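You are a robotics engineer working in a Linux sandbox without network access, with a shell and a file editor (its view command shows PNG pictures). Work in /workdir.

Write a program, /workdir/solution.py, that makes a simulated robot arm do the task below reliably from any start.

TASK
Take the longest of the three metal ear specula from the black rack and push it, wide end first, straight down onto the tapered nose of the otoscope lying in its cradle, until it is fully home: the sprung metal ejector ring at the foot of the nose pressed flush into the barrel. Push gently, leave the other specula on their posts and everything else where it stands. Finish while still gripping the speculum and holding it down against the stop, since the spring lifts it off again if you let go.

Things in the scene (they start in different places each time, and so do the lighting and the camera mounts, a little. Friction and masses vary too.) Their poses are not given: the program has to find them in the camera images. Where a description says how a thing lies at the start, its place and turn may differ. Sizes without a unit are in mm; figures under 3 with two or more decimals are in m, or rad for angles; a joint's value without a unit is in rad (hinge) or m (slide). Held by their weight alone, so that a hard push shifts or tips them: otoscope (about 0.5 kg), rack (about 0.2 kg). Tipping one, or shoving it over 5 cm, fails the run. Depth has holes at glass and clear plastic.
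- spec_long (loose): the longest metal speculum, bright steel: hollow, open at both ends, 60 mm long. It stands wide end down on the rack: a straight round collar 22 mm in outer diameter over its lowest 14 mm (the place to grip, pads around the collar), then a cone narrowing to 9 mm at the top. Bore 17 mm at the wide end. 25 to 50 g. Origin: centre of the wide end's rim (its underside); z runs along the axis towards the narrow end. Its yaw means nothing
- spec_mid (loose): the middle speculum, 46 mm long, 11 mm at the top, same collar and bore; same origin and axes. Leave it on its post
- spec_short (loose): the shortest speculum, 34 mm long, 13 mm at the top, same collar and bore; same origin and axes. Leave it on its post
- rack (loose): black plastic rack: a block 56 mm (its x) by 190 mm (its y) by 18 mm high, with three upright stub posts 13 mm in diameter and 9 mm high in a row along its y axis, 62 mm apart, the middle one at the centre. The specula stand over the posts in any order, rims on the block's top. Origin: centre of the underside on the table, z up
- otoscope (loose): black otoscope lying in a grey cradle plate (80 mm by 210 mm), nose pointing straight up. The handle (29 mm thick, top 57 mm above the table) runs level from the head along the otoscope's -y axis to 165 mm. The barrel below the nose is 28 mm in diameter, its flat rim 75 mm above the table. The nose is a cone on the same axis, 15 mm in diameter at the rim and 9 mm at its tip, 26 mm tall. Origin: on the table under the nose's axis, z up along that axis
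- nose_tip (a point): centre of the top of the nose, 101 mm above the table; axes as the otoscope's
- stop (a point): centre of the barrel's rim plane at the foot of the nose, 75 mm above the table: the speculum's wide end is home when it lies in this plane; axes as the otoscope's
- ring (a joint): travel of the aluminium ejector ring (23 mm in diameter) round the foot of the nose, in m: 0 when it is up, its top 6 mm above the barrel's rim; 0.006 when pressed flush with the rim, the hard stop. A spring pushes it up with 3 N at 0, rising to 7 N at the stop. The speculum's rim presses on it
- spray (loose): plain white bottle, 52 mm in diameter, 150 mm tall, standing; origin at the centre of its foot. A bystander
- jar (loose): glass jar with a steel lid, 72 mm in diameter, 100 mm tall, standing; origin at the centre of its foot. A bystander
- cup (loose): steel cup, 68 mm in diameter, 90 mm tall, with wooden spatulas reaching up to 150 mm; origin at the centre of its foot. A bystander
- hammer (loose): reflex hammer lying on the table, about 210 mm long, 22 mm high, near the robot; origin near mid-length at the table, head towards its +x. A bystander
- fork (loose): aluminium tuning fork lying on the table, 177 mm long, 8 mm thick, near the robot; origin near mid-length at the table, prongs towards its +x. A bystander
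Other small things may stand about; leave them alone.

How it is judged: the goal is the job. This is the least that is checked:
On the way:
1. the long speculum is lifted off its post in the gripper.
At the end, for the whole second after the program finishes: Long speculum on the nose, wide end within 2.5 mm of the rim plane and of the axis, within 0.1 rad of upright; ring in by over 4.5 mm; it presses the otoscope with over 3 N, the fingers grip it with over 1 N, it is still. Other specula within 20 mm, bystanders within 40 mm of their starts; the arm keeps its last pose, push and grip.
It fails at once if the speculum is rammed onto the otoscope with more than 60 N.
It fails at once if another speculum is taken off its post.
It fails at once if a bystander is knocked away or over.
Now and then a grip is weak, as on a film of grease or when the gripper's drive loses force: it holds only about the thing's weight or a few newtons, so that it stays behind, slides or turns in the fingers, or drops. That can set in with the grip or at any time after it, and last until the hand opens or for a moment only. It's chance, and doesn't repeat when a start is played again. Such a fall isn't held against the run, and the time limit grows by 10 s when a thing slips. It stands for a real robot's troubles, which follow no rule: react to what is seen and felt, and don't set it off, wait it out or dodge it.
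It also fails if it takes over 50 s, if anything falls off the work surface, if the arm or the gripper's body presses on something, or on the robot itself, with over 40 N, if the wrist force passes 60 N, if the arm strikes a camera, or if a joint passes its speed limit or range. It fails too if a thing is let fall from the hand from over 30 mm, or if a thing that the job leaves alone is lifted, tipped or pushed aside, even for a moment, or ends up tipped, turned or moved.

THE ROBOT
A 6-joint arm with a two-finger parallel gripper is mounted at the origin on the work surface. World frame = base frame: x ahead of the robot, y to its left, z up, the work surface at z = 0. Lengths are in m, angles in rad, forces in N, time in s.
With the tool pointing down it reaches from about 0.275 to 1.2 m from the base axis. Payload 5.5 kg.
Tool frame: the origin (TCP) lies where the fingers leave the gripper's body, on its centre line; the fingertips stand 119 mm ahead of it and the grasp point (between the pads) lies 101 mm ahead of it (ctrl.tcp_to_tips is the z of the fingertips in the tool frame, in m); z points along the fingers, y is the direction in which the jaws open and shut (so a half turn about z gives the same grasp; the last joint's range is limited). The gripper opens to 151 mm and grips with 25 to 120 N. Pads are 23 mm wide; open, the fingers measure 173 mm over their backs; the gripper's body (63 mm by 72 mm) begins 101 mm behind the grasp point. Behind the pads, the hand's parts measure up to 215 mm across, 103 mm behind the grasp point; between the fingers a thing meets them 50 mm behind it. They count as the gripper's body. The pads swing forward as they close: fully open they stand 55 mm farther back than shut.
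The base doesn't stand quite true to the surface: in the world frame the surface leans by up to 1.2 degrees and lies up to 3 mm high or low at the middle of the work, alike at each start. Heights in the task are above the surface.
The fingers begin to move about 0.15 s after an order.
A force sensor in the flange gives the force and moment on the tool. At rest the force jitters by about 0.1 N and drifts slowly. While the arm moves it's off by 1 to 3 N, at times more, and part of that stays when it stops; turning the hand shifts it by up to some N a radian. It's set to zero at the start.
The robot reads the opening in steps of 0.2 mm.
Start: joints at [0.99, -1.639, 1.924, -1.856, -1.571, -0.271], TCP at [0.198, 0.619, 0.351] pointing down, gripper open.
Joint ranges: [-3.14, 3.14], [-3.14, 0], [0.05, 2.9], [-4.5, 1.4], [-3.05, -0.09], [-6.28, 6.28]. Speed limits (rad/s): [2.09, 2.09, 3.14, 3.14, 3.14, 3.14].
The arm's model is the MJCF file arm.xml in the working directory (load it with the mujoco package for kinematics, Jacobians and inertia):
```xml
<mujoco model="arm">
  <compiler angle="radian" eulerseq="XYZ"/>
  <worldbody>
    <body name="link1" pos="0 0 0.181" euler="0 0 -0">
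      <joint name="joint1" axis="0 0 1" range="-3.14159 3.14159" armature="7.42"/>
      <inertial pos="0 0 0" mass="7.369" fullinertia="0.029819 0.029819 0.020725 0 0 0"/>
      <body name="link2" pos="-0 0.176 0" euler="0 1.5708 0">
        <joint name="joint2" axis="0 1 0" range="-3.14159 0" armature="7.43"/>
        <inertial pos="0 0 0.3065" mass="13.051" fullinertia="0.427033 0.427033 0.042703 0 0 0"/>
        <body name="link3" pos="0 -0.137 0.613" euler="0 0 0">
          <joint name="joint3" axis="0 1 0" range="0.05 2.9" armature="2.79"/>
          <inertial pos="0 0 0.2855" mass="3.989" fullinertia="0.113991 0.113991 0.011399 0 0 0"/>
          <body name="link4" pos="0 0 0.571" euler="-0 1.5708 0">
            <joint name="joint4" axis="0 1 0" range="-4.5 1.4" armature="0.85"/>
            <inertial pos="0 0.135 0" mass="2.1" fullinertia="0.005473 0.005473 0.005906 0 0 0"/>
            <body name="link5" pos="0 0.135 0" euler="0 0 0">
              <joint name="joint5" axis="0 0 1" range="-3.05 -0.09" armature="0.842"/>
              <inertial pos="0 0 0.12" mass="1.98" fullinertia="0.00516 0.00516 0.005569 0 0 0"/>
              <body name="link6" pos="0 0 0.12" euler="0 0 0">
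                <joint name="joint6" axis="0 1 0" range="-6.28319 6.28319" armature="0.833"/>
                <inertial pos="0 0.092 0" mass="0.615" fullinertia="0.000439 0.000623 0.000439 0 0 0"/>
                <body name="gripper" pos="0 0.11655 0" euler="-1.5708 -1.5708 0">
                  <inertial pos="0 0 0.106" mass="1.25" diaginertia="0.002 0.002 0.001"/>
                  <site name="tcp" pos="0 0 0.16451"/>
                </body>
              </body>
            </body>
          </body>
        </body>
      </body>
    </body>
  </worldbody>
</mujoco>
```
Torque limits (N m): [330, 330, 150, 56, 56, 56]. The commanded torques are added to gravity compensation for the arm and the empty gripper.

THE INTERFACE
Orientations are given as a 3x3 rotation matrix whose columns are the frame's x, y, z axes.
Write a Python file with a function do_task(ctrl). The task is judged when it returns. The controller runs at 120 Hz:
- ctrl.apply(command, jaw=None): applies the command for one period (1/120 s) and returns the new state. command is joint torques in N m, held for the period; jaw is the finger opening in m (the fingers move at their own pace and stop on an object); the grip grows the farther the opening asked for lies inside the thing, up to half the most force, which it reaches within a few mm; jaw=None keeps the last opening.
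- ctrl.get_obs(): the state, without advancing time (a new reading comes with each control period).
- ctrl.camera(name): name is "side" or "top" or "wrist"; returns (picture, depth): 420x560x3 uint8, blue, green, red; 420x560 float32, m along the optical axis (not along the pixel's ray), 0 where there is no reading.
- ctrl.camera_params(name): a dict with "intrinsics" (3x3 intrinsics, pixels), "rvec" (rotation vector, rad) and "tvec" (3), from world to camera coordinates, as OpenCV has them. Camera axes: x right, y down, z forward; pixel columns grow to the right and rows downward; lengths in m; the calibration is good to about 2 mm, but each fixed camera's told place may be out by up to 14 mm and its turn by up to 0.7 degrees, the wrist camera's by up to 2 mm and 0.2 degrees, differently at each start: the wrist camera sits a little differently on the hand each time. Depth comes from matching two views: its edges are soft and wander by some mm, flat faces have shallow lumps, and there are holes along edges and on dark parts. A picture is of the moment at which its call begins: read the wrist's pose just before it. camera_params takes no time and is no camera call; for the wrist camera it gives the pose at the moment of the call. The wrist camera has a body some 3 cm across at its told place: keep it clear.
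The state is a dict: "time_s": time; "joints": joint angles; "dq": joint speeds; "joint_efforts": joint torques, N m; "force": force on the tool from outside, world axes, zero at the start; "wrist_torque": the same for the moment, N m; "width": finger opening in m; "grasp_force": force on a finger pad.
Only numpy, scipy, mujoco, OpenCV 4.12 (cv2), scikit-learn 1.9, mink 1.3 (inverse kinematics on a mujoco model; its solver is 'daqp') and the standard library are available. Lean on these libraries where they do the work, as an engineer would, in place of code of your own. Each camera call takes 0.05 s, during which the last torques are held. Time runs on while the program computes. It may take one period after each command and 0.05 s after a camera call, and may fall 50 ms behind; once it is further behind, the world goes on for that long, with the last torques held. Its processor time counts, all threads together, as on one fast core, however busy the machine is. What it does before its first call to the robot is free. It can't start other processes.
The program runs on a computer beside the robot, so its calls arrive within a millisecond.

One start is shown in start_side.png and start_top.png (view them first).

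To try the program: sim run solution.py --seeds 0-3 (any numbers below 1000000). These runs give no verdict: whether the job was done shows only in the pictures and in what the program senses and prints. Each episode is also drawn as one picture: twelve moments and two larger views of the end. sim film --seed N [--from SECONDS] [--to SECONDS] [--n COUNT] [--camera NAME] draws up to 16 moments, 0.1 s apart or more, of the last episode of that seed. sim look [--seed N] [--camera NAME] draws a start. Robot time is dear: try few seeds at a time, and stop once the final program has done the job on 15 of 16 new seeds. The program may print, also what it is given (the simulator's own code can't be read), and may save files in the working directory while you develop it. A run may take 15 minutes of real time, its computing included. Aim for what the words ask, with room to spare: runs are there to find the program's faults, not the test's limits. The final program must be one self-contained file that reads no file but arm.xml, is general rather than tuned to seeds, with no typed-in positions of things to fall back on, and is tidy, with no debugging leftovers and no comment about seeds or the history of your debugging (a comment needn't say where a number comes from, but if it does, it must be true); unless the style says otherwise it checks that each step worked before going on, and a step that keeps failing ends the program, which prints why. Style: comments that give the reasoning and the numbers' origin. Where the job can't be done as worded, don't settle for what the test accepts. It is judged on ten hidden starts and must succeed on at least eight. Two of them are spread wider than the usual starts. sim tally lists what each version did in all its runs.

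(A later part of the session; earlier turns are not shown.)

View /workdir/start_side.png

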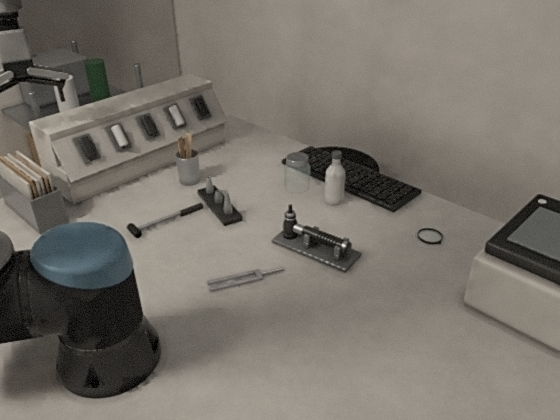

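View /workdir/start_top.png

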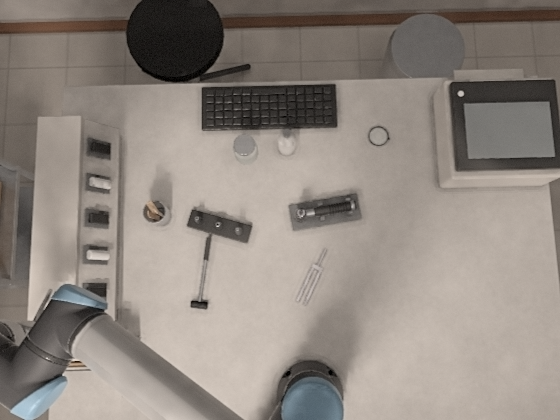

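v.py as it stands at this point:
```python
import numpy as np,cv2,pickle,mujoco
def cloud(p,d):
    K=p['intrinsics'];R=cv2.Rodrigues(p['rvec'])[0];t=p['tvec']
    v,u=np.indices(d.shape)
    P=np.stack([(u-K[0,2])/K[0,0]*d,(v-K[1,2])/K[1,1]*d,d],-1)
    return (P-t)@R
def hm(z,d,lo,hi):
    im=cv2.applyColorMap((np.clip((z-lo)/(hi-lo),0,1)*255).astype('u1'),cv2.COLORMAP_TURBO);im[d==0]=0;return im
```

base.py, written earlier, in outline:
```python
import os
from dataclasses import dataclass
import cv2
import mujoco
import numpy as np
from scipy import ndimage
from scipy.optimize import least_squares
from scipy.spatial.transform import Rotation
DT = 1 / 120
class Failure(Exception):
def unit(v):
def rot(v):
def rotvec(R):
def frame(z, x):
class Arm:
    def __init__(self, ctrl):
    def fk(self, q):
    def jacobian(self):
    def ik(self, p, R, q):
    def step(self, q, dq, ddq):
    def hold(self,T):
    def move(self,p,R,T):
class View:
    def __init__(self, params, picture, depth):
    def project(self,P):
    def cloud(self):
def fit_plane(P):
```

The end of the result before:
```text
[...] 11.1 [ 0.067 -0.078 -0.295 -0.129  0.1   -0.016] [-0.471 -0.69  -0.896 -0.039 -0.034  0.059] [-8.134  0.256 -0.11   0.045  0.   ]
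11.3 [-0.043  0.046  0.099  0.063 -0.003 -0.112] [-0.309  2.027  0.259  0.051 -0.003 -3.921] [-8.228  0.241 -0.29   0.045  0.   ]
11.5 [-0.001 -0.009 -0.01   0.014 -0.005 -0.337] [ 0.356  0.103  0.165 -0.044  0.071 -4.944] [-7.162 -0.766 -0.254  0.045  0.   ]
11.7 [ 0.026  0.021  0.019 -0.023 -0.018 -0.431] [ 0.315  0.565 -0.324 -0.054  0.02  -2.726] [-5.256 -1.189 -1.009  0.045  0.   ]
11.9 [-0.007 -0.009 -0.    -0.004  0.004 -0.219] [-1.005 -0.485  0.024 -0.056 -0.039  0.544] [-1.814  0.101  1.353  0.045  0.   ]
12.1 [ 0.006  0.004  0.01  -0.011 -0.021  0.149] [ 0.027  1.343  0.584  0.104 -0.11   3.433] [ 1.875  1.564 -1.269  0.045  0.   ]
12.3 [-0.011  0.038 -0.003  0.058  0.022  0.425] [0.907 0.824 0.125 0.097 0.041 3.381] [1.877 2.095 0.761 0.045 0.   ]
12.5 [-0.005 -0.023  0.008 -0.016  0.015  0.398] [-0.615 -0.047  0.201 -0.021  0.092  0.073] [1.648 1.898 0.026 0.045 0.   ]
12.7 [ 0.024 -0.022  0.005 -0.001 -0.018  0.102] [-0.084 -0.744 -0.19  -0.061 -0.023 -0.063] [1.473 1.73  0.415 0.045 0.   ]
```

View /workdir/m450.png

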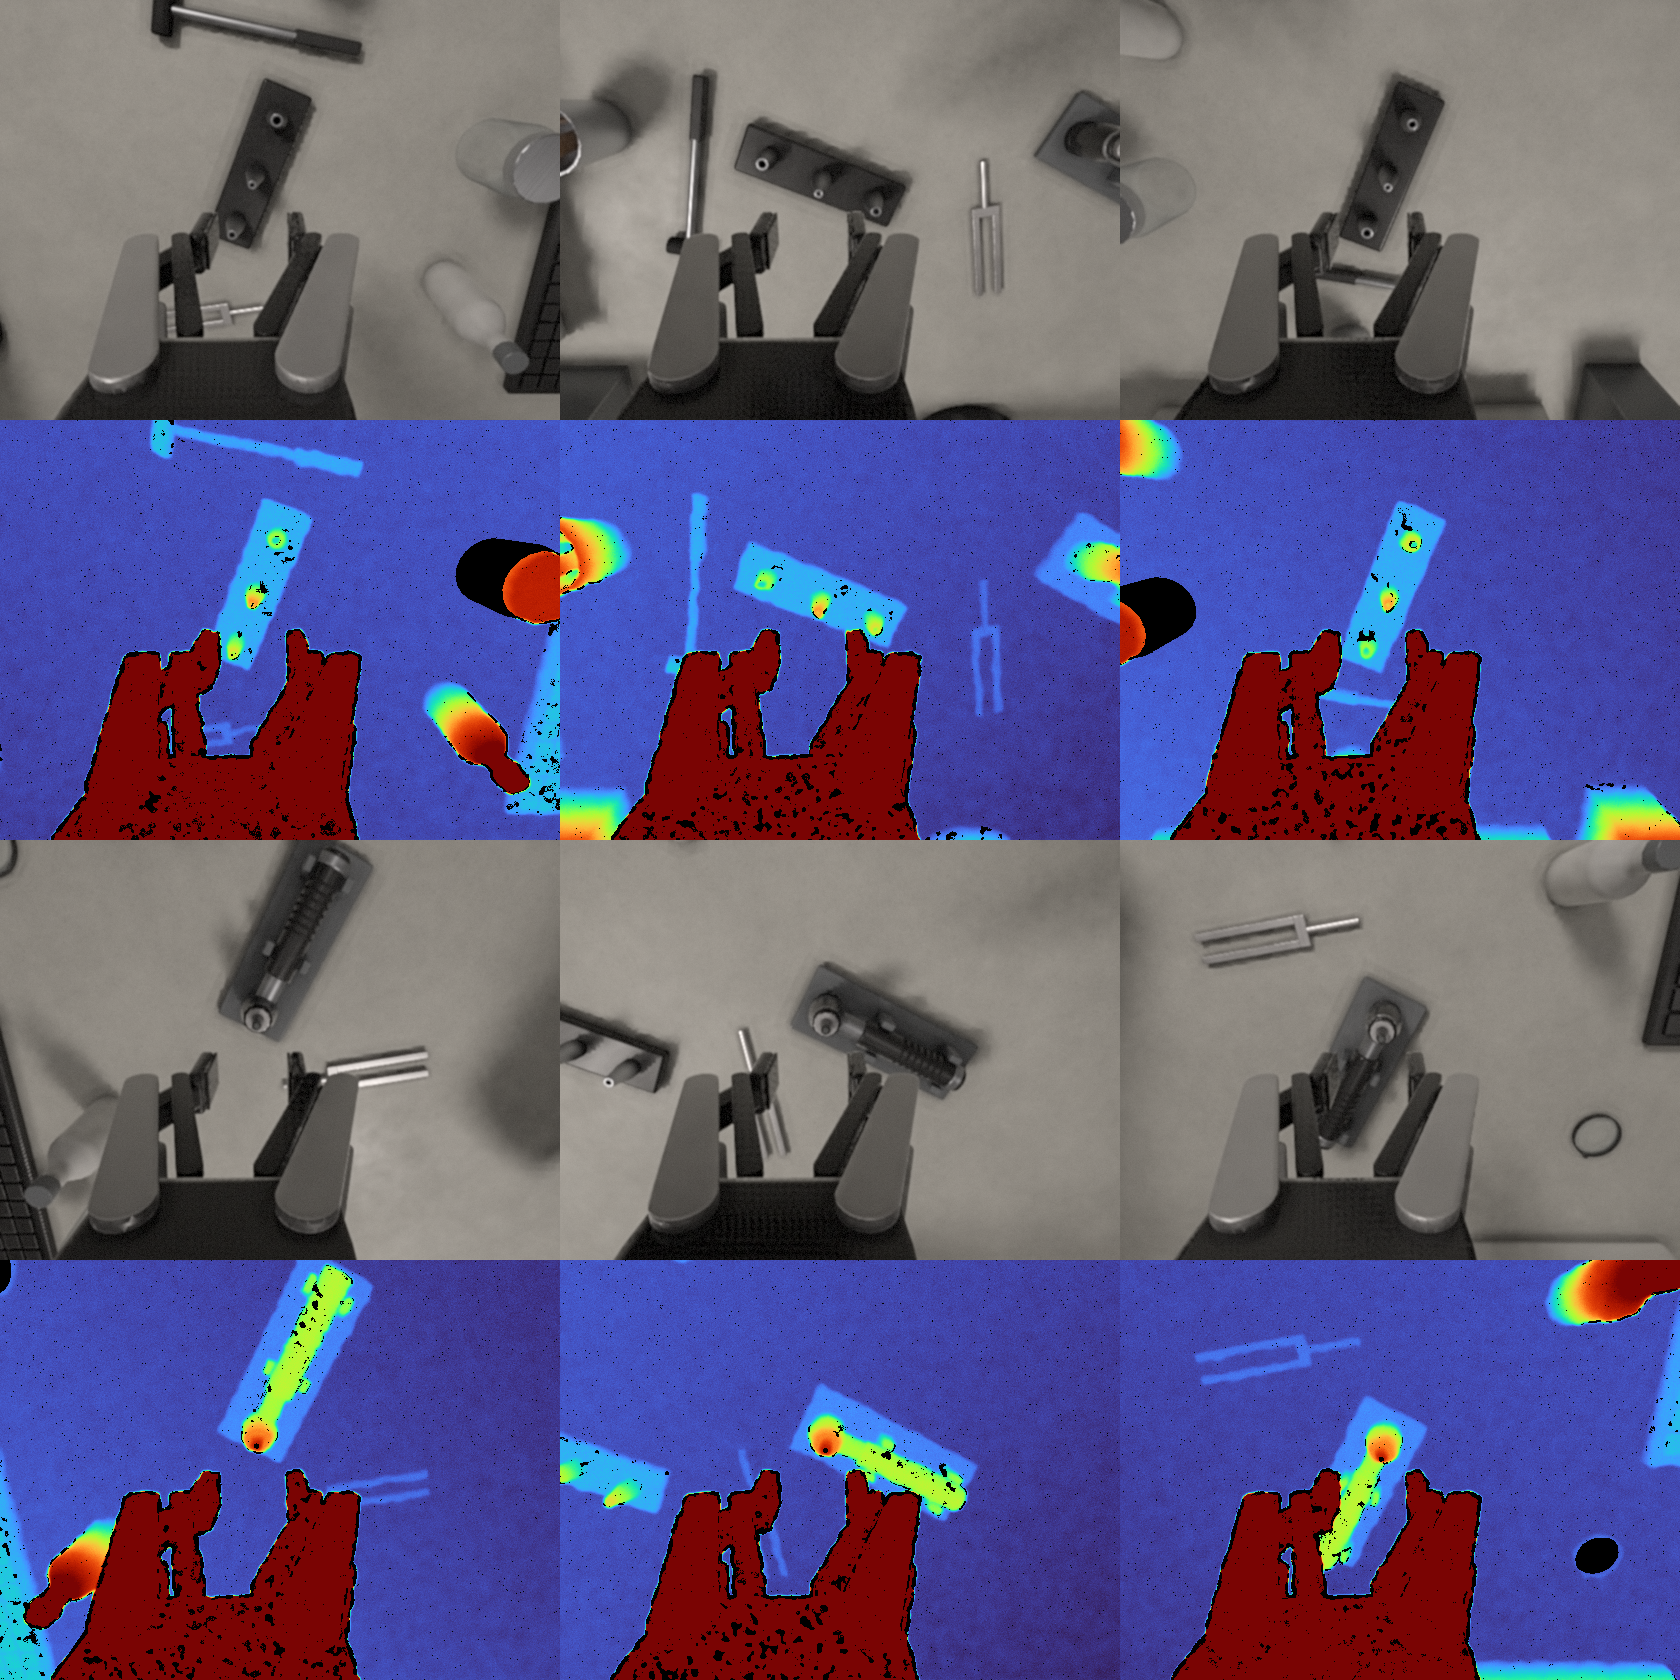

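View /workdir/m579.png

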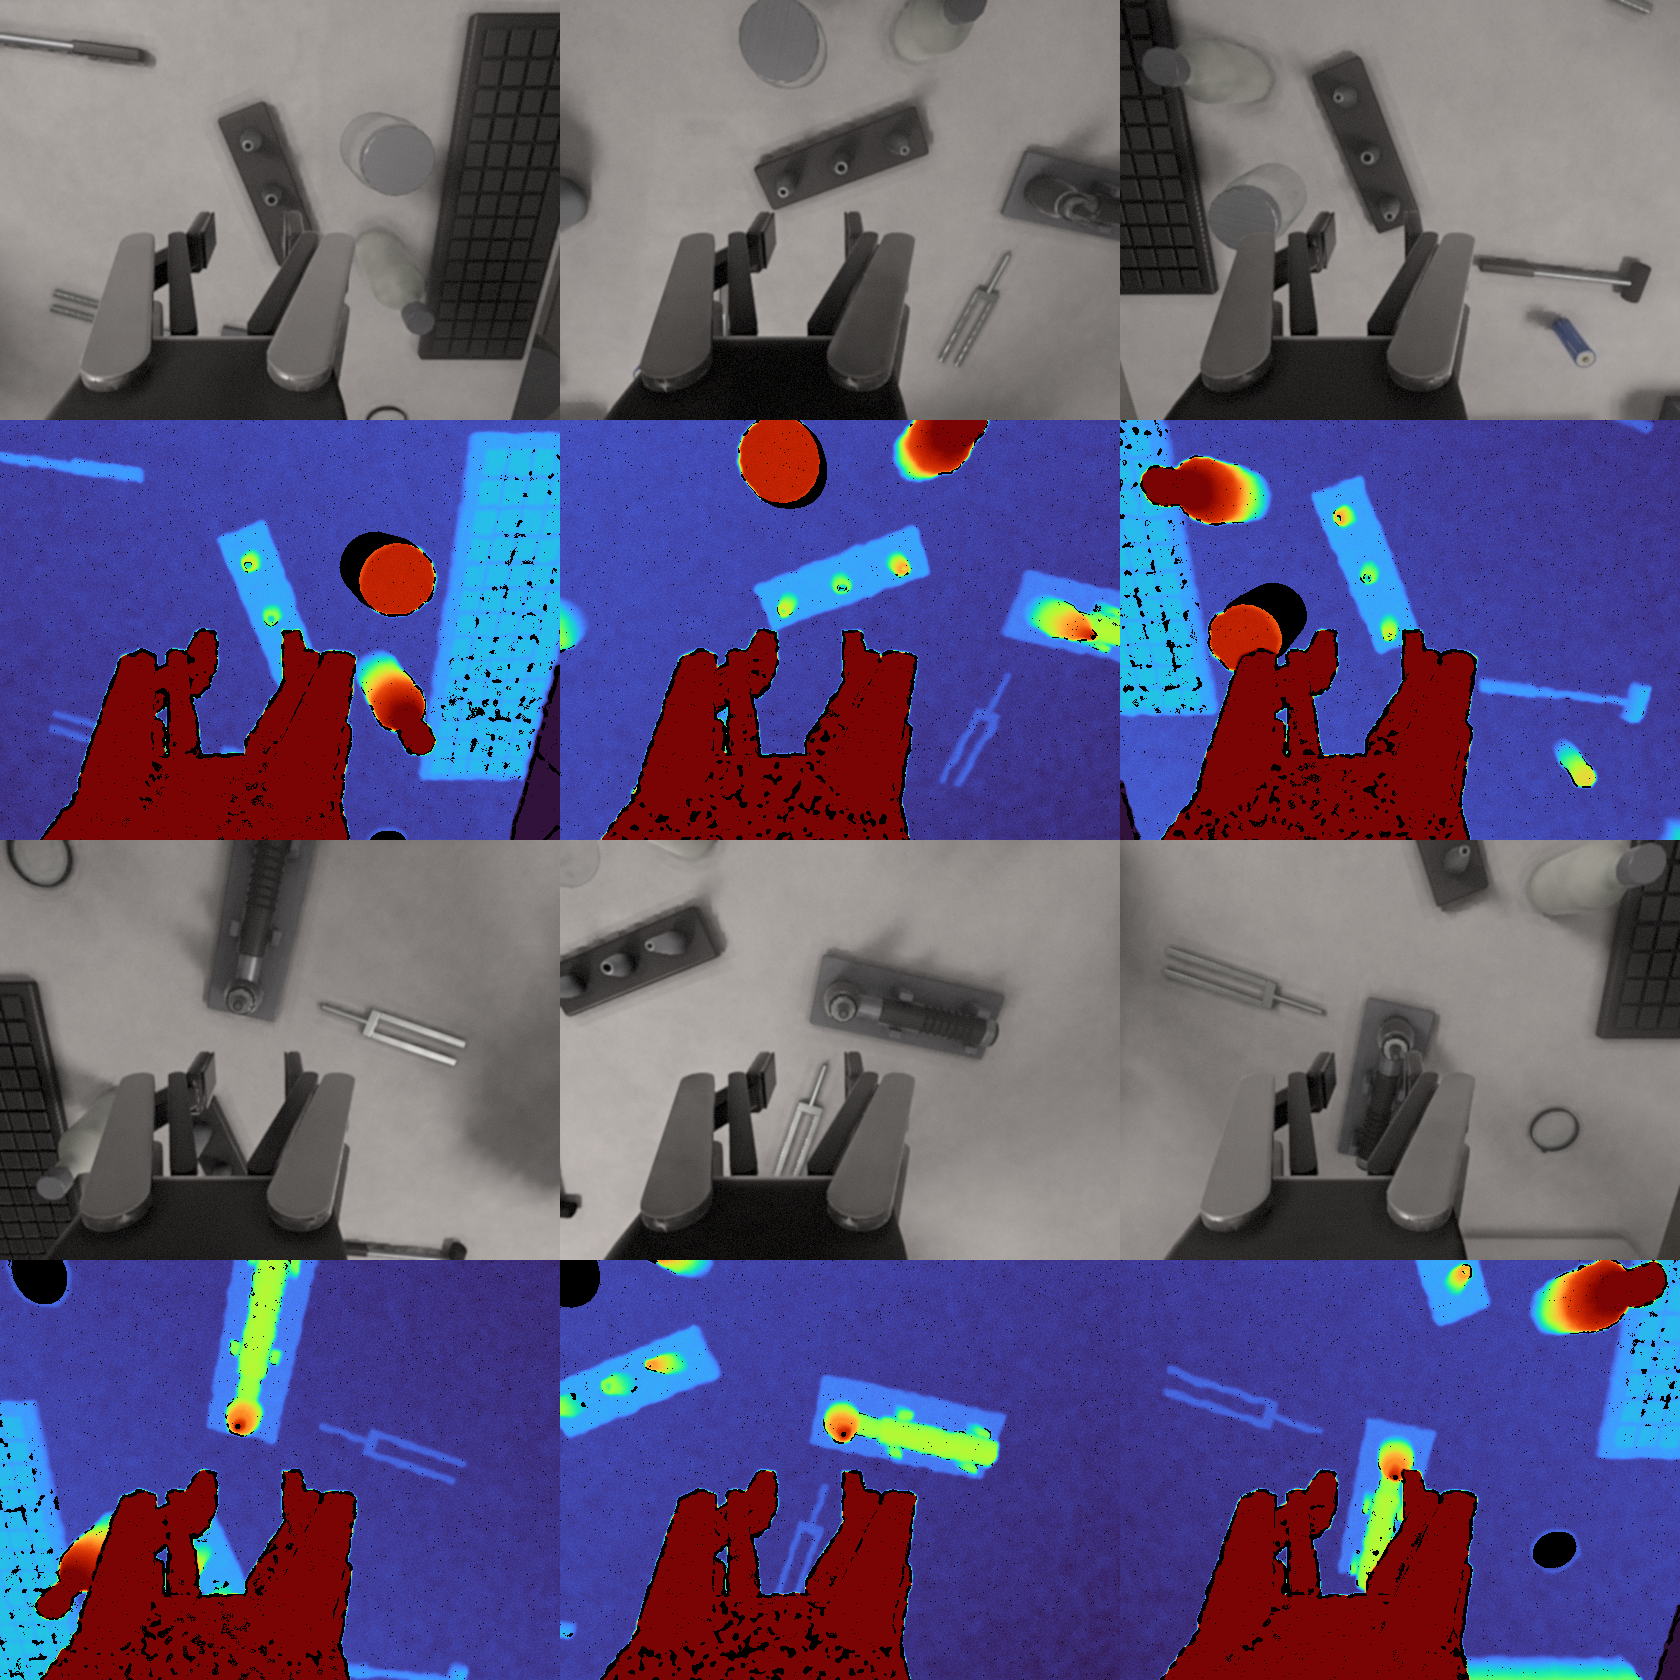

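```bash
cd /workdir; python -c "
from v import *
from base import *
rows=[]
for f,L in [('450',[('rack1',258,185),('rack2',268,180),('oto0',257,178),('oto1',265,178),('oto2',262,188)]),('579',[('rack1',340,147),('rack2',223,97),('oto0',242,158),('oto1',280,162),('oto2',273,205)])]:
  D=pickle.load(open(f'data/cap{f}.pk','rb'));a=[];b=[]
  for k,u,v in L:
    V=View(*D[k][:3]);s=np.s_[v-24:v+24,u-24:u+24]
    a.append(cv2.resize(cv2.convertScaleAbs(V.picture[s],alpha=1.6),None,fx=7,fy=7,interpolation=cv2.INTER_CUBIC));b.append(cv2.resize(hm(V.cloud()[...,2],V.depth,0.,.11)[s],None,fx=7,fy=7,interpolation=0))
  rows+=[np.hstack(a),np.hstack(b)]
cv2.imwrite('m.png',np.vstack(rows))
"
```

View /workdir/m.png

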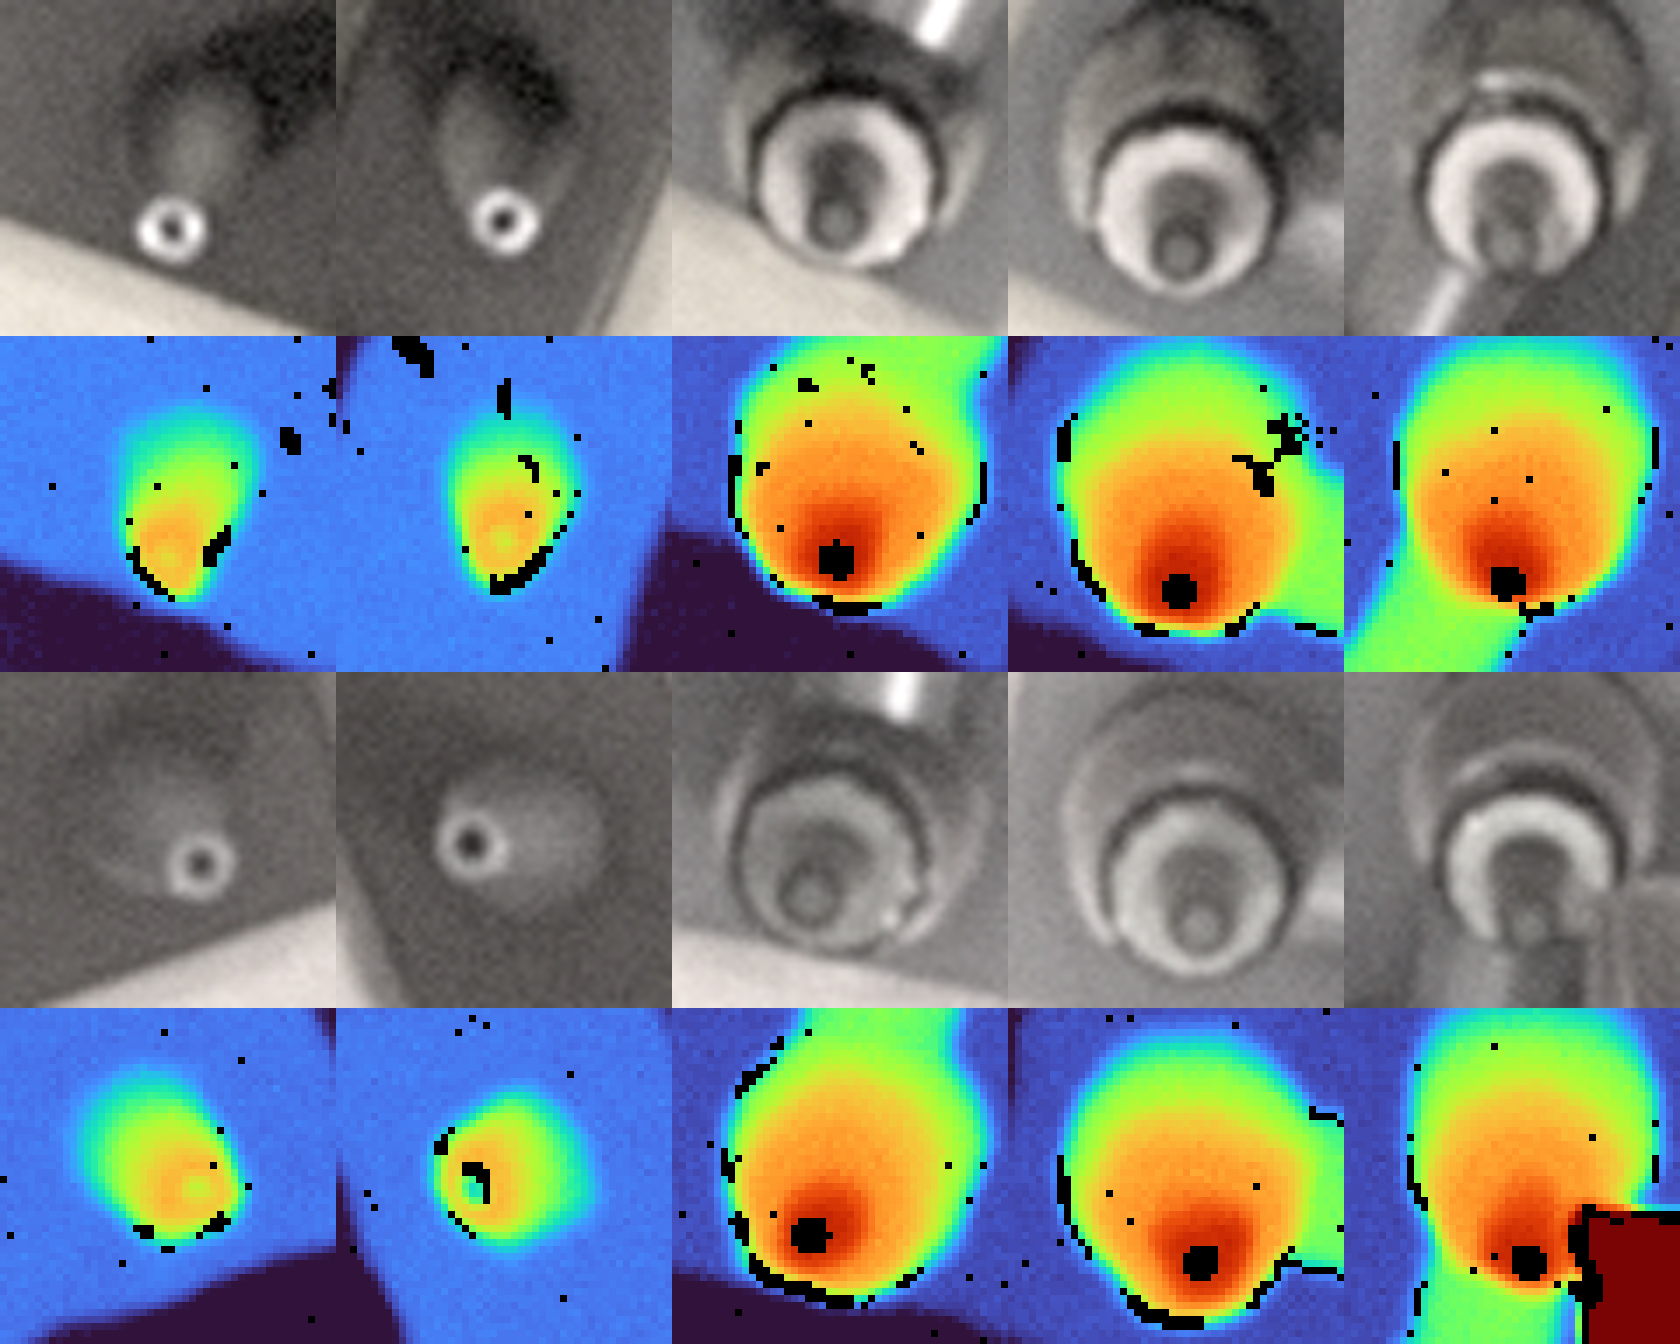

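```bash
cd /workdir; python -c "
from v import *
from base import *
class C:
  def get_obs(s):return {'joints':np.zeros(6)}
a=Arm(C())
D=pickle.load(open('data/cap450.pk','rb'));S=pickle.load(open('data/start0.pk','rb'))
for V,q in [(View(*D['rack1'][:3]),D['rack1'][3]),(View(*S['wrist']),S['obs']['joints'])]:
  p,R=a.fk(q);P=(V.cloud()-p)@R
  ok=cv2.erode(((V.depth>0)&(V.depth<.26)).astype('u1'),np.ones((5,5)))>0
  P=P[ok]*1000
  for z in range(-40,130,10):
    Q=P[(P[:,2]>=z)&(P[:,2]<z+10)]
    if len(Q)>5:print(z,len(Q),np.percentile(Q[:,0],[1,99]).round(),np.percentile(Q[:,1],[1,99]).round(),np.percentile(abs(Q[:,1]),1).round())
  print()
"
```

```text
-40 5953 [15. 21.] [-32.  32.] 0.0
-30 4383 [16. 21.] [-32.  33.] 0.0
-20 2728 [13. 21.] [-35.  36.] 1.0
-10 1929 [11. 21.] [-38.  39.] 9.0
0 1562 [ 4. 21.] [-41.  42.] 13.0
10 1259 [ 3. 21.] [-43.  45.] 15.0
20 1180 [-12.  21.] [-46.  48.] 18.0
30 998 [-17.  21.] [-50.  50.] 21.0
40 909 [-18.  21.] [-51.  51.] 24.0
50 495 [-6. 20.] [-50.  43.] 25.0
60 311 [-1. 14.] [-40.  38.] 26.0
70 552 [-9. 13.] [-30.  31.] 23.0
80 253 [-6. 12.] [-29.  31.] 22.0
90 194 [-7. 13.] [-30.  30.] 22.0
100 82 [-1. 13.] [-30.  29.] 22.0

-40 7405 [15. 21.] [-42.  39.] 1.0
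-30 8524 [16. 21.] [-59.  66.] 1.0
-20 8204 [-19.  21.] [-75.  96.] 3.0
-10 7579 [-19.  21.] [-81. 103.] 11.0
0 2555 [-18.  21.] [-73. 102.] 21.0
10 1489 [ 8. 14.] [-90.  88.] 52.0
20 499 [ 6. 14.] [-90.  87.] 63.0
30 658 [-0. 12.] [-84.  81.] 70.0
40 759 [-7. 13.] [-83.  80.] 73.0
50 582 [-9. 12.] [-82.  81.] 74.0
60 38 [-9. 10.] [-78.  78.] 74.0
```

```bash
cd /workdir; cat > p1.py <<'E'
"""Seat the longest ear speculum on the otoscope's nose and hold it against the stop.

The top camera finds the rack and the otoscope roughly. The wrist camera then measures the
ejector ring and the speculum's top from straight above, and the arm does the rest by feel.
Lengths are in m, angles in rad, forces in N.
"""
import cv2
import mujoco
import numpy as np
from scipy import ndimage
from scipy.optimize import least_squares
from scipy.spatial.transform import Rotation

cv2.setNumThreads(1)

# From the task description.
DT = 1 / 120
SPEED_LIMITS = np.array([2.09, 2.09, 3.14, 3.14, 3.14, 3.14])
RACK_TOP, POST_PITCH, POST_HEIGHT = 0.018, 0.062, 0.009
LENGTH, MID_LENGTH = 0.060, 0.046
COLLAR_RADIUS, COLLAR_LENGTH, TOP_RADIUS = 0.011, 0.014, 0.0045
STOP_HEIGHT, NOSE_HEIGHT = 0.075, 0.101
RING_RADIUS, RING_TRAVEL = 0.0115, 0.006
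PAD_WIDTH = 0.023
# A swinging link of this length draws the pads back by the stated 55 mm at 151 mm opening.
FINGER_LINK = 0.0794

# Choices.
SAFE_HEIGHT = 0.18   # of the fingertips: 30 mm over the tallest bystander
TIP_GAP = 0.0035     # fingertips behind the speculum's rim: clear of ring and barrel, yet
                     # the pads cover 10 mm of the 14 mm collar
JAW_OPEN = 0.036     # 7 mm of room each side of the collar, and the hand stays slim
JAW_GRIP = 0.014     # 8 mm inside the collar gives the full position-mode grip
PUSH = 13.0          # the spring's 7 N plus 6 N on the stop; far below the 60 N limit


class Failure(Exception):
    """A step did not work; the message says why."""


# ---------------------------------------------------------------- geometry

def unit(v):
    return v / np.linalg.norm(v)


def rot(vector):
    return cv2.Rodrigues(np.asarray(vector, float))[0]


def rotvec(R):
    return Rotation.from_matrix(R).as_rotvec()


def heading(yaw):
    return np.array([np.cos(yaw), np.sin(yaw), 0.0])


def frame(z, x):
    """The orientation with this z axis and its x axis as near to `x` as can be."""
    z = unit(z)
    x = unit(x - z * (x @ z))
    return np.column_stack([x, np.cross(z, x), z])


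class Table:
    """The work surface, fitted to points of which most lie on it."""

    def __init__(self, points):
        A = np.c_[points[:, :2], np.ones(len(points))]
        self.plane = np.array([0, 0, np.median(points[:, 2])])
        for band in (0.02, 0.01, 0.006, 0.004, 0.004):
            near = np.abs(A @ self.plane - points[:, 2]) < band
            self.plane = np.linalg.lstsq(A[near], points[near, 2], rcond=None)[0]
        self.up = unit(np.r_[-self.plane[:2], 1])

    def height(self, points):
        return points @ self.up - self.plane[2] * self.up[2]

    def at(self, point, height):
        """The point straight over or under `point` at this height."""
        return point + (height - self.height(point)) * self.up


# ---------------------------------------------------------------- the arm

class Arm:
    """Stiff computed-torque tracking in free space, a soft Cartesian spring for contact."""

    BANDWIDTH = 26.0   # rad/s, well inside what a 120 Hz loop can carry
    # Sideways, 1 mm of error gives 1.2 N, less than the 2 N or so that would tip the otoscope.
    SOFT = np.array([1200.0, 1200.0, 3000.0, 150.0, 150.0, 60.0])

    def __init__(self, ctrl):
        self.ctrl = ctrl
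        self.model = mujoco.MjModel.from_xml_path("arm.xml")
        self.model.opt.gravity[:] = 0   # the robot compensates gravity itself
        self.model.opt.disableflags |= mujoco.mjtDisableBit.mjDSBL_CONSTRAINT
        self.data = mujoco.MjData(self.model)
        self.obs = ctrl.get_obs()
        self.q = self.obs["joints"].copy()   # joint set point
        self.bias = np.zeros(6)              # integral term: payload and model error
        self.spring = None                   # (place, orientation) of the spring while soft
        self.tare = np.zeros(3)
        self.jaw = None

    def fk(self, q):
        self.data.qpos[:] = q
        mujoco.mj_kinematics(self.model, self.data)
        return self.data.site_xpos[0].copy(), self.data.site_xmat[0].reshape(3, 3).copy()

    def pose(self):
        return self.fk(self.obs["joints"])

    def jacobian(self):
        """At the joints last given to fk."""
        mujoco.mj_comPos(self.model, self.data)
        J = np.zeros((6, 6))
        mujoco.mj_jacSite(self.model, self.data, J[:3], J[3:], 0)
        return J

    def ik(self, p, R, q):
        """Newton steps from a nearby q; cheap enough to run in every control period."""
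        for _ in range(20):
            p0, R0 = self.fk(q)
            error = np.r_[p - p0, rotvec(R @ R0.T)]
            if np.abs(error).max() < 1e-7:
                return q
            step = np.linalg.solve(self.jacobian(), error)
            q = q + step * min(1, 0.5 / np.abs(step).max())
        raise Failure("a pose is out of the arm's reach")

    def mass_matrix(self):
        mujoco.mj_crb(self.model, self.data)
        M = np.zeros((6, 6))
        for row, e in zip(M, np.eye(6)):
            mujoco.mj_mulM(self.model, self.data, row, e)
        return M

    def apply(self, torque):
        self.obs = self.ctrl.apply(torque, self.jaw)

    def track(self, q, dq=0.0, ddq=0.0):
        w, data = self.BANDWIDTH, self.data
        error = q - self.obs["joints"]
        data.qpos[:], data.qvel[:] = self.obs["joints"], self.obs["dq"]
        data.qacc[:] = ddq + w * w * error + 1.7 * w * (dq - self.obs["dq"])
        mujoco.mj_inverse(self.model, data)
        torque = data.qfrc_inverse + self.bias
        self.bias += self.mass_matrix() @ error * (w ** 3 / 5 * DT)
        self.q = q
        self.apply(torque)

    def comply(self, velocity=np.zeros(3)):
        """One period on the spring, whose far end moves at this velocity."""
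        self.spring = (self.spring[0] + velocity * DT, self.spring[1])
        p, R = self.pose()
        J = self.jacobian()
        # Damping ratio 0.8 in every mode, from the square root of the mass the tool presents.
        values, vectors = np.linalg.eigh(J @ np.linalg.solve(self.mass_matrix(), J.T))
        half = 0.8 * (vectors / np.sqrt(values)) @ vectors.T * np.sqrt(self.SOFT)
        error = np.r_[self.spring[0] - p, rotvec(self.spring[1] @ R.T)]
        lag = np.r_[velocity, 0, 0, 0] - J @ self.obs["dq"]
        self.apply(J.T @ (self.SOFT * error + (half + half.T) @ lag) + self.bias)

    def hold(self, seconds):
        """Stay put, stiff or soft as before; returns the mean force felt."""
        forces = []
        for _ in range(round(seconds / DT)):
            if self.spring is None:
                self.track(self.q)
            else:
                self.comply()
            forces.append(self.force())
        return np.mean(forces, axis=0)

    def force(self):
        return self.obs["force"] - self.tare

    def soften(self):
        """Change to the spring, and zero the force, whose offset shifts with every move."""
        self.hold(0.12)
        self.tare = self.tare + self.hold(0.12)
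        self.spring = self.fk(self.q)

    def stiffen(self):
        if self.spring is not None:
            self.spring, self.q = None, self.obs["joints"].copy()

    def coast(self):
        """Leave a torque without feedback noise in it, fit to be held during a long pause."""
        if self.spring is None:
            self.apply(self.bias.copy())

    def line(self, q, p, R):
        """Joint positions along the straight way from q to a pose; checks the joint ranges."""
        p0, R0 = self.fk(q)
        turn = rotvec(R @ R0.T)
        path = [q]
        for s in np.linspace(0, 1, 9)[1:]:
            path.append(self.ik(p0 + s * (p - p0), rot(s * turn) @ R0, path[-1]))
        low, high = self.model.jnt_range.T
        if np.any((path[1:] < low + 0.05) | (path[1:] > high - 0.05)):
            raise Failure("a move would leave a joint's range")
        return np.array(path)

    def move(self, p, R, speed=0.6, acceleration=1.8, stop=None):
        """A straight minimum-jerk move. Brakes and returns False as soon as stop() is true."""
        self.stiffen()
        p0, R0 = self.fk(self.q)
        turn, distance = rotvec(R @ R0.T), np.linalg.norm(p - p0)
        path = self.line(self.q, p, R)
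        sweep = np.abs(np.diff(path, axis=0)).max(axis=0) * (len(path) - 1)
        # Minimum jerk peaks at 1.875 d/T in speed and 5.77 d/T^2 in acceleration.
        duration = max(0.25, 1.875 * distance / speed, np.sqrt(5.77 * distance / acceleration),
                       1.875 * np.max(sweep / (0.75 * SPEED_LIMITS)), np.sqrt(sweep.max() * 0.6))
        before = now = self.q
        u, rate, stopped = 0.0, 1.0, False
        while u < 1 and rate > 0:
            stopped = stopped or bool(stop and stop())
            if stopped:
                rate = max(0.0, rate - DT / (0.15 * duration))
            u = min(1.0, u + rate * DT / duration)
            s = u ** 3 * (10 - 15 * u + 6 * u * u)
            after = self.ik(p0 + s * (p - p0), rot(s * turn) @ R0, now)
            self.track(now, (after - before) / (2 * DT), (after - 2 * now + before) / DT ** 2)
            before, now = now, after
        self.track(now)
        return not stopped

    def set_jaw(self, opening):
        """Order an opening and wait until the fingers have stopped."""
        self.jaw = opening
        self.hold(0.25)   # they start 0.15 s late
        for _ in range(25):
            width = self.obs["width"]
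            self.hold(0.1)
            if abs(self.obs["width"] - width) < 0.0003:
                break

    def reach(self, width):
        """How far the fingertips stand ahead of the TCP at this opening."""
        return self.ctrl.tcp_to_tips - FINGER_LINK + np.sqrt(FINGER_LINK ** 2 - width ** 2 / 4)


# ---------------------------------------------------------------- seeing

class View:
    """One picture with its depth and its camera's pose."""

    def __init__(self, params, picture, depth):
        self.K = np.asarray(params["intrinsics"])
        self.R = rot(np.ravel(params["rvec"]))
        self.centre = -self.R.T @ np.ravel(params["tvec"])
        self.grey = cv2.cvtColor(picture, cv2.COLOR_BGR2GRAY).astype(np.float32)
        self.depth = depth

    def project(self, points):
        local = (points - self.centre) @ self.R.T
        return local[..., :2] / local[..., 2:] * self.K[0, 0] + self.K[:2, 2]

    def sample(self, points):
        """The picture's brightness where these world points appear."""
        pixels = self.project(points)
        return ndimage.map_coordinates(self.grey, [pixels[..., 1], pixels[..., 0]], order=1)

    def points(self, nearest=0.0, stride=1):
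        """World points for the pixels with a depth beyond `nearest`."""
        valid = self.depth > nearest
        if nearest:   # soft edges smear the hand's outline into the scene behind it
            valid &= ~ndimage.maximum_filter((self.depth > 0) & ~valid, 9)
        v, u = np.nonzero(valid[::stride, ::stride])
        pixels = np.c_[u, v] * stride
        rays = np.c_[(pixels - self.K[:2, 2]) / self.K[0, 0], np.ones(len(u))]
        return rays * self.depth[v * stride, u * stride, None] @ self.R + self.centre


def rack_shape(x, y):
    """Height of the rack over its own x, y, with a mean speculum on every post."""
    radius = np.hypot(x, np.minimum(np.abs(y), np.abs(np.abs(y) - POST_PITCH)))
    block = (np.abs(x) < 0.028) & (np.abs(y) < 0.095)
    return RACK_TOP * block + np.interp(radius, [0.005, 0.012], [0.04, 0])


def otoscope_shape(x, y):
    """Height of the otoscope; the plate's place and thickness are read from depth pictures."""
    plate = 0.008 * ((np.abs(x) < 0.040) & (np.abs(y + 0.072) < 0.105))
    handle = 0.054 * ((np.abs(x) < 0.0145) & (y < 0) & (y > -0.165))
    head = np.interp(np.hypot(x, y), [0.0045, 0.0075, 0.014, 0.019, 0.020],
                     [NOSE_HEIGHT, STOP_HEIGHT + RING_TRAVEL, STOP_HEIGHT, 0.055, 0])
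    return np.maximum.reduce([plate, handle, head])


def match_shape(points, table, shape, centre, span, cell, yaws):
    """Slide and turn a shape over the height map of the square centre +- span.

    Returns its origin on the table, its yaw and the misfit (0 is perfect, bare table gives 1).
    """
    size = round(2 * span / cell)
    corner = centre[:2] - span
    edges = [corner[i] + cell * np.arange(size + 1) for i in range(2)]
    index = np.floor((points[:, :2] - corner) / cell).astype(int)
    inside = np.all((index >= 0) & (index < size), axis=1)
    flat = index[inside] @ [size, 1]
    count = np.bincount(flat, minlength=size * size).reshape(size, size)
    total = np.bincount(flat, np.clip(table.height(points[inside]), 0, 0.12), size * size)
    nearest = ndimage.distance_transform_edt(count == 0, return_indices=True)[1]
    heights = (total.reshape(size, size) / np.maximum(count, 1))[tuple(nearest)]
    heights = heights.astype(np.float32)

    half = round(0.2 / cell)
    dx, dy = (np.indices((2 * half + 1,) * 2) - half) * cell
    margin = 2 * round(0.012 / cell) + 1   # the bare table round a thing is part of its looks
    best = (np.inf,)
    for yaw in yaws:
        c, s = np.cos(yaw), np.sin(yaw)
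        model = shape(c * dx + s * dy, c * dy - s * dx).astype(np.float32)
        mask = cv2.dilate(np.float32(model > 0), np.ones((margin, margin)))
        box = ndimage.find_objects(mask.astype(int))[0]
        model, mask = cv2.GaussianBlur(model, (0, 0), 1)[box], mask[box]
        misfit = (cv2.matchTemplate(heights ** 2, mask, cv2.TM_CCORR)
                  - 2 * cv2.matchTemplate(heights, model, cv2.TM_CCORR)) / np.sum(model ** 2) + 1
        i, j = np.unravel_index(misfit.argmin(), misfit.shape)
        if misfit[i, j] < best[0]:
            best = (misfit[i, j], yaw, edges[0][i] + (half - box[0].start + 0.5) * cell,
                    edges[1][j] + (half - box[1].start + 0.5) * cell)
    misfit, yaw, x, y = best
    return table.at(np.array([x, y, 0]), 0), yaw, misfit


def find_disc(view, guess, normal, radius, search):
    """Centre of a bright disc or ring with this outer radius, in the plane through `guess`.

    Returns the centre and the share of the outline that was seen on the fitted circle.
    """
    axes = frame(normal, view.R[0])[:, :2].T
    angles = np.linspace(0, 2 * np.pi, 48, endpoint=False)
    circle = np.c_[np.cos(angles), np.sin(angles)]
    spokes = circle @ axes
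    pixel = np.linalg.norm(guess - view.centre) / view.K[0, 0]

    # The saturating contrast prefers a whole faint outline to a piece of a glaring one.
    steps = np.arange(-search, search + 1e-6, 0.6 * pixel)
    trials = guess + np.stack(np.meshgrid(steps, steps), -1).reshape(-1, 2) @ axes
    inner, outer = (view.sample(trials[:, None] + spokes[::2] * (radius + side * 1.2 * pixel))
                    for side in (-1, 1))
    centre = trials[np.tanh(4 * (inner - outer) / (inner + outer + 1)).mean(axis=1).argmax()]

    # Then a circle through the steepest fall of brightness along each spoke.
    radii = radius + np.linspace(-2.5, 2.5, 51) * pixel
    for _ in range(2):
        profile = view.sample(centre + spokes[:, None] * radii[:, None])
        fall = -ndimage.gaussian_filter1d(profile, 5, axis=1, order=1, mode="nearest")
        edge = radii[fall.argmax(axis=1)]
        fit = least_squares(lambda v: (circle @ v[:2] + v[2] - edge) / pixel, [0, 0, radius],
                            loss="cauchy", f_scale=0.3, x_scale=pixel)
        centre = centre + fit.x[:2] @ axes
    sized = abs(fit.x[2] - radius) < 1.2 * pixel
    return centre, sized * np.mean(np.abs(fit.fun) < 0.6)
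E
cat > t1.py <<'E'
from p1 import *
import pickle,time
np.set_printoptions(precision=4,suppress=True,linewidth=170)
for s in range(4):
  D=pickle.load(open(f'data/start{s}.pk','rb'));V=View(*D['top']);t=time.time();P=V.points()
  P=P[(P[:,0]>.15)&(P[:,0]<1)&(abs(P[:,1])<.5)];T=Table(P[::9])
  print(match_shape(P,T,rack_shape,np.array([.55,0]),.5,.005,np.radians(np.arange(0,180,10))),match_shape(P,T,otoscope_shape,np.array([.55,0]),.5,.005,np.radians(np.arange(0,360,10))),time.time()-t)
for f in ['450','579']:
  D=pickle.load(open(f'data/cap{f}.pk','rb'))
  for k in range(3):
    V=View(*D['oto%d'%k][:3]);t=time.time();P=V.points(.26);T=Table(P[::19]);c=V.centre+V.R[2]*.33
    o,y,m=match_shape(P,T,otoscope_shape,c,.24,.003,np.radians(np.arange(-40,40,5)))
    print(o,y,m,find_disc(V,T.at(o,.081),T.up,RING_RADIUS,.007),time.time()-t)
    L=(P-o)@frame(T.up,heading(y));k=(abs(abs(L[:,0])-.032)<.004)&(L[:,2]>.004)&(abs(L[:,1]+.07)<.13);print('   plate',np.median(L[k,2]),np.percentile(L[k,1],[.5,99.5]))
  for k in range(3):
    V=View(*D['rack%d'%k][:3]);t=time.time();P=V.points(.26);T=Table(P[::19]);c=V.centre+V.R[2]*.33
    o,y,m=match_shape(P,T,rack_shape,c,.2,.003,np.radians(np.arange(-40,40,3)))
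    posts=[o+i*.062*heading(y+np.pi/2) for i in (-1,0,1)]
    hs=[np.percentile(np.r_[0,T.height(P[np.linalg.norm(P[:,:2]-p[:2],axis=1)<.012])],97) for p in posts]
    print(o,y,m,np.array(hs),find_disc(V,T.at(posts[np.argmax(hs)],.078),T.up,TOP_RADIUS,.007),time.time()-t)
E
python t1.py
```

```text
(array([ 0.5825,  0.1476, -0.0062]), np.float64(0.3490658503988659), np.float32(0.112890124)) (array([ 0.5425, -0.0773, -0.0097]), np.float64(6.1086523819801535), np.float32(0.112986445)) 0.16896271705627441
(array([ 0.6075,  0.1025, -0.0012]), np.float64(0.3490658503988659), np.float32(0.08557832)) (array([ 0.6225, -0.0875, -0.0009]), np.float64(0.3490658503988659), np.float32(0.09003055)) 0.19305658340454102
(array([0.5274, 0.0774, 0.0071]), np.float64(2.792526803190927), np.float32(0.16160786)) (array([ 0.4674, -0.1025,  0.0049]), np.float64(6.1086523819801535), np.float32(0.11566377)) 0.14098167419433594
(array([0.4525, 0.2175, 0.0043]), np.float64(2.792526803190927), np.float32(0.07292271)) (array([ 0.4875, -0.0675,  0.0024]), np.float64(5.934119456780721), np.float32(0.12738377)) 0.18294334411621094
[ 0.4843 -0.0715 -0.0012] -0.4363323129985824 0.0927071 (array([ 0.4866, -0.0738,  0.0798]), np.float64(0.9166666666666666)) 0.11046218872070312
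   plate 0.011950420745018208 [-0.1781  0.0298]
[ 0.482  -0.0743 -0.0013] -0.4363323129985824 0.12043506 (array([ 0.4863, -0.0737,  0.0798]), np.float64(0.8958333333333334)) 0.16031289100646973
   plate 0.01191868698956467 [-0.1787  0.0322]
[ 0.4848 -0.0796 -0.0012] -0.5235987755982988 0.26130044 (array([ 0.4865, -0.0742,  0.0798]), np.float64(0.8958333333333334)) 0.08405590057373047
   plate 0.012092402102417766 [-0.1748  0.0364]
[ 0.4431  0.2091 -0.0001] -0.3839724354387525 0.059055805 [0.0603 0.0755 0.0493] (array([0.4433, 0.2114, 0.0779]), np.float64(0.875)) 0.12368941307067871
[ 0.4433  0.2114 -0.0001] -0.3839724354387525 0.069390476 [0.0607 0.0742 0.0494] (array([0.4428, 0.2124, 0.0779]), np.float64(1.0)) 0.12202811241149902
[ 0.4456  0.2142 -0.0001] -0.3839724354387525 0.06816238 [0.0605 0.0745 0.0488] (array([0.4434, 0.2127, 0.0779]), np.float64(1.0)) 0.12476611137390137
[ 0.5574 -0.098  -0.003 ] -0.17453292519943295 0.12002498 (array([ 0.5577, -0.0997,  0.078 ]), np.float64(0.9583333333333334)) 0.07905197143554688
   plate 0.011973310267378278 [-0.1536  0.0313]
[ 0.5521 -0.0978 -0.003 ] -0.17453292519943295 0.11487204 (array([ 0.5554, -0.0981,  0.078 ]), np.float64(0.9375)) 0.08541417121887207
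   plate 0.012021429845167447 [-0.1809  0.03  ]
[ 0.5519 -0.1031 -0.003 ] -0.17453292519943295 0.42481214 (array([ 0.554 , -0.1005,  0.0781]), np.float64(0.8125)) 0.07922983169555664
   plate 0.011887025668294686 [-0.1753  0.033 ]
[ 0.5899  0.1289 -0.0017] 0.3490658503988659 0.10251516 [0.     0.0489 0.0602] (array([0.5687, 0.1888, 0.0764]), np.float64(1.0)) 0.12720704078674316
[ 0.5901  0.1312 -0.0017] 0.3490658503988659 0.060156107 [0.0751 0.0498 0.0612] (array([0.6124, 0.0731, 0.076 ]), np.float64(1.0)) 0.12558984756469727
[ 0.5953  0.131  -0.0017] 0.3490658503988659 0.05828303 [0.0747 0.0503 0.0607] (array([0.6152, 0.072 , 0.0761]), np.float64(0.9375)) 0.13631749153137207
```

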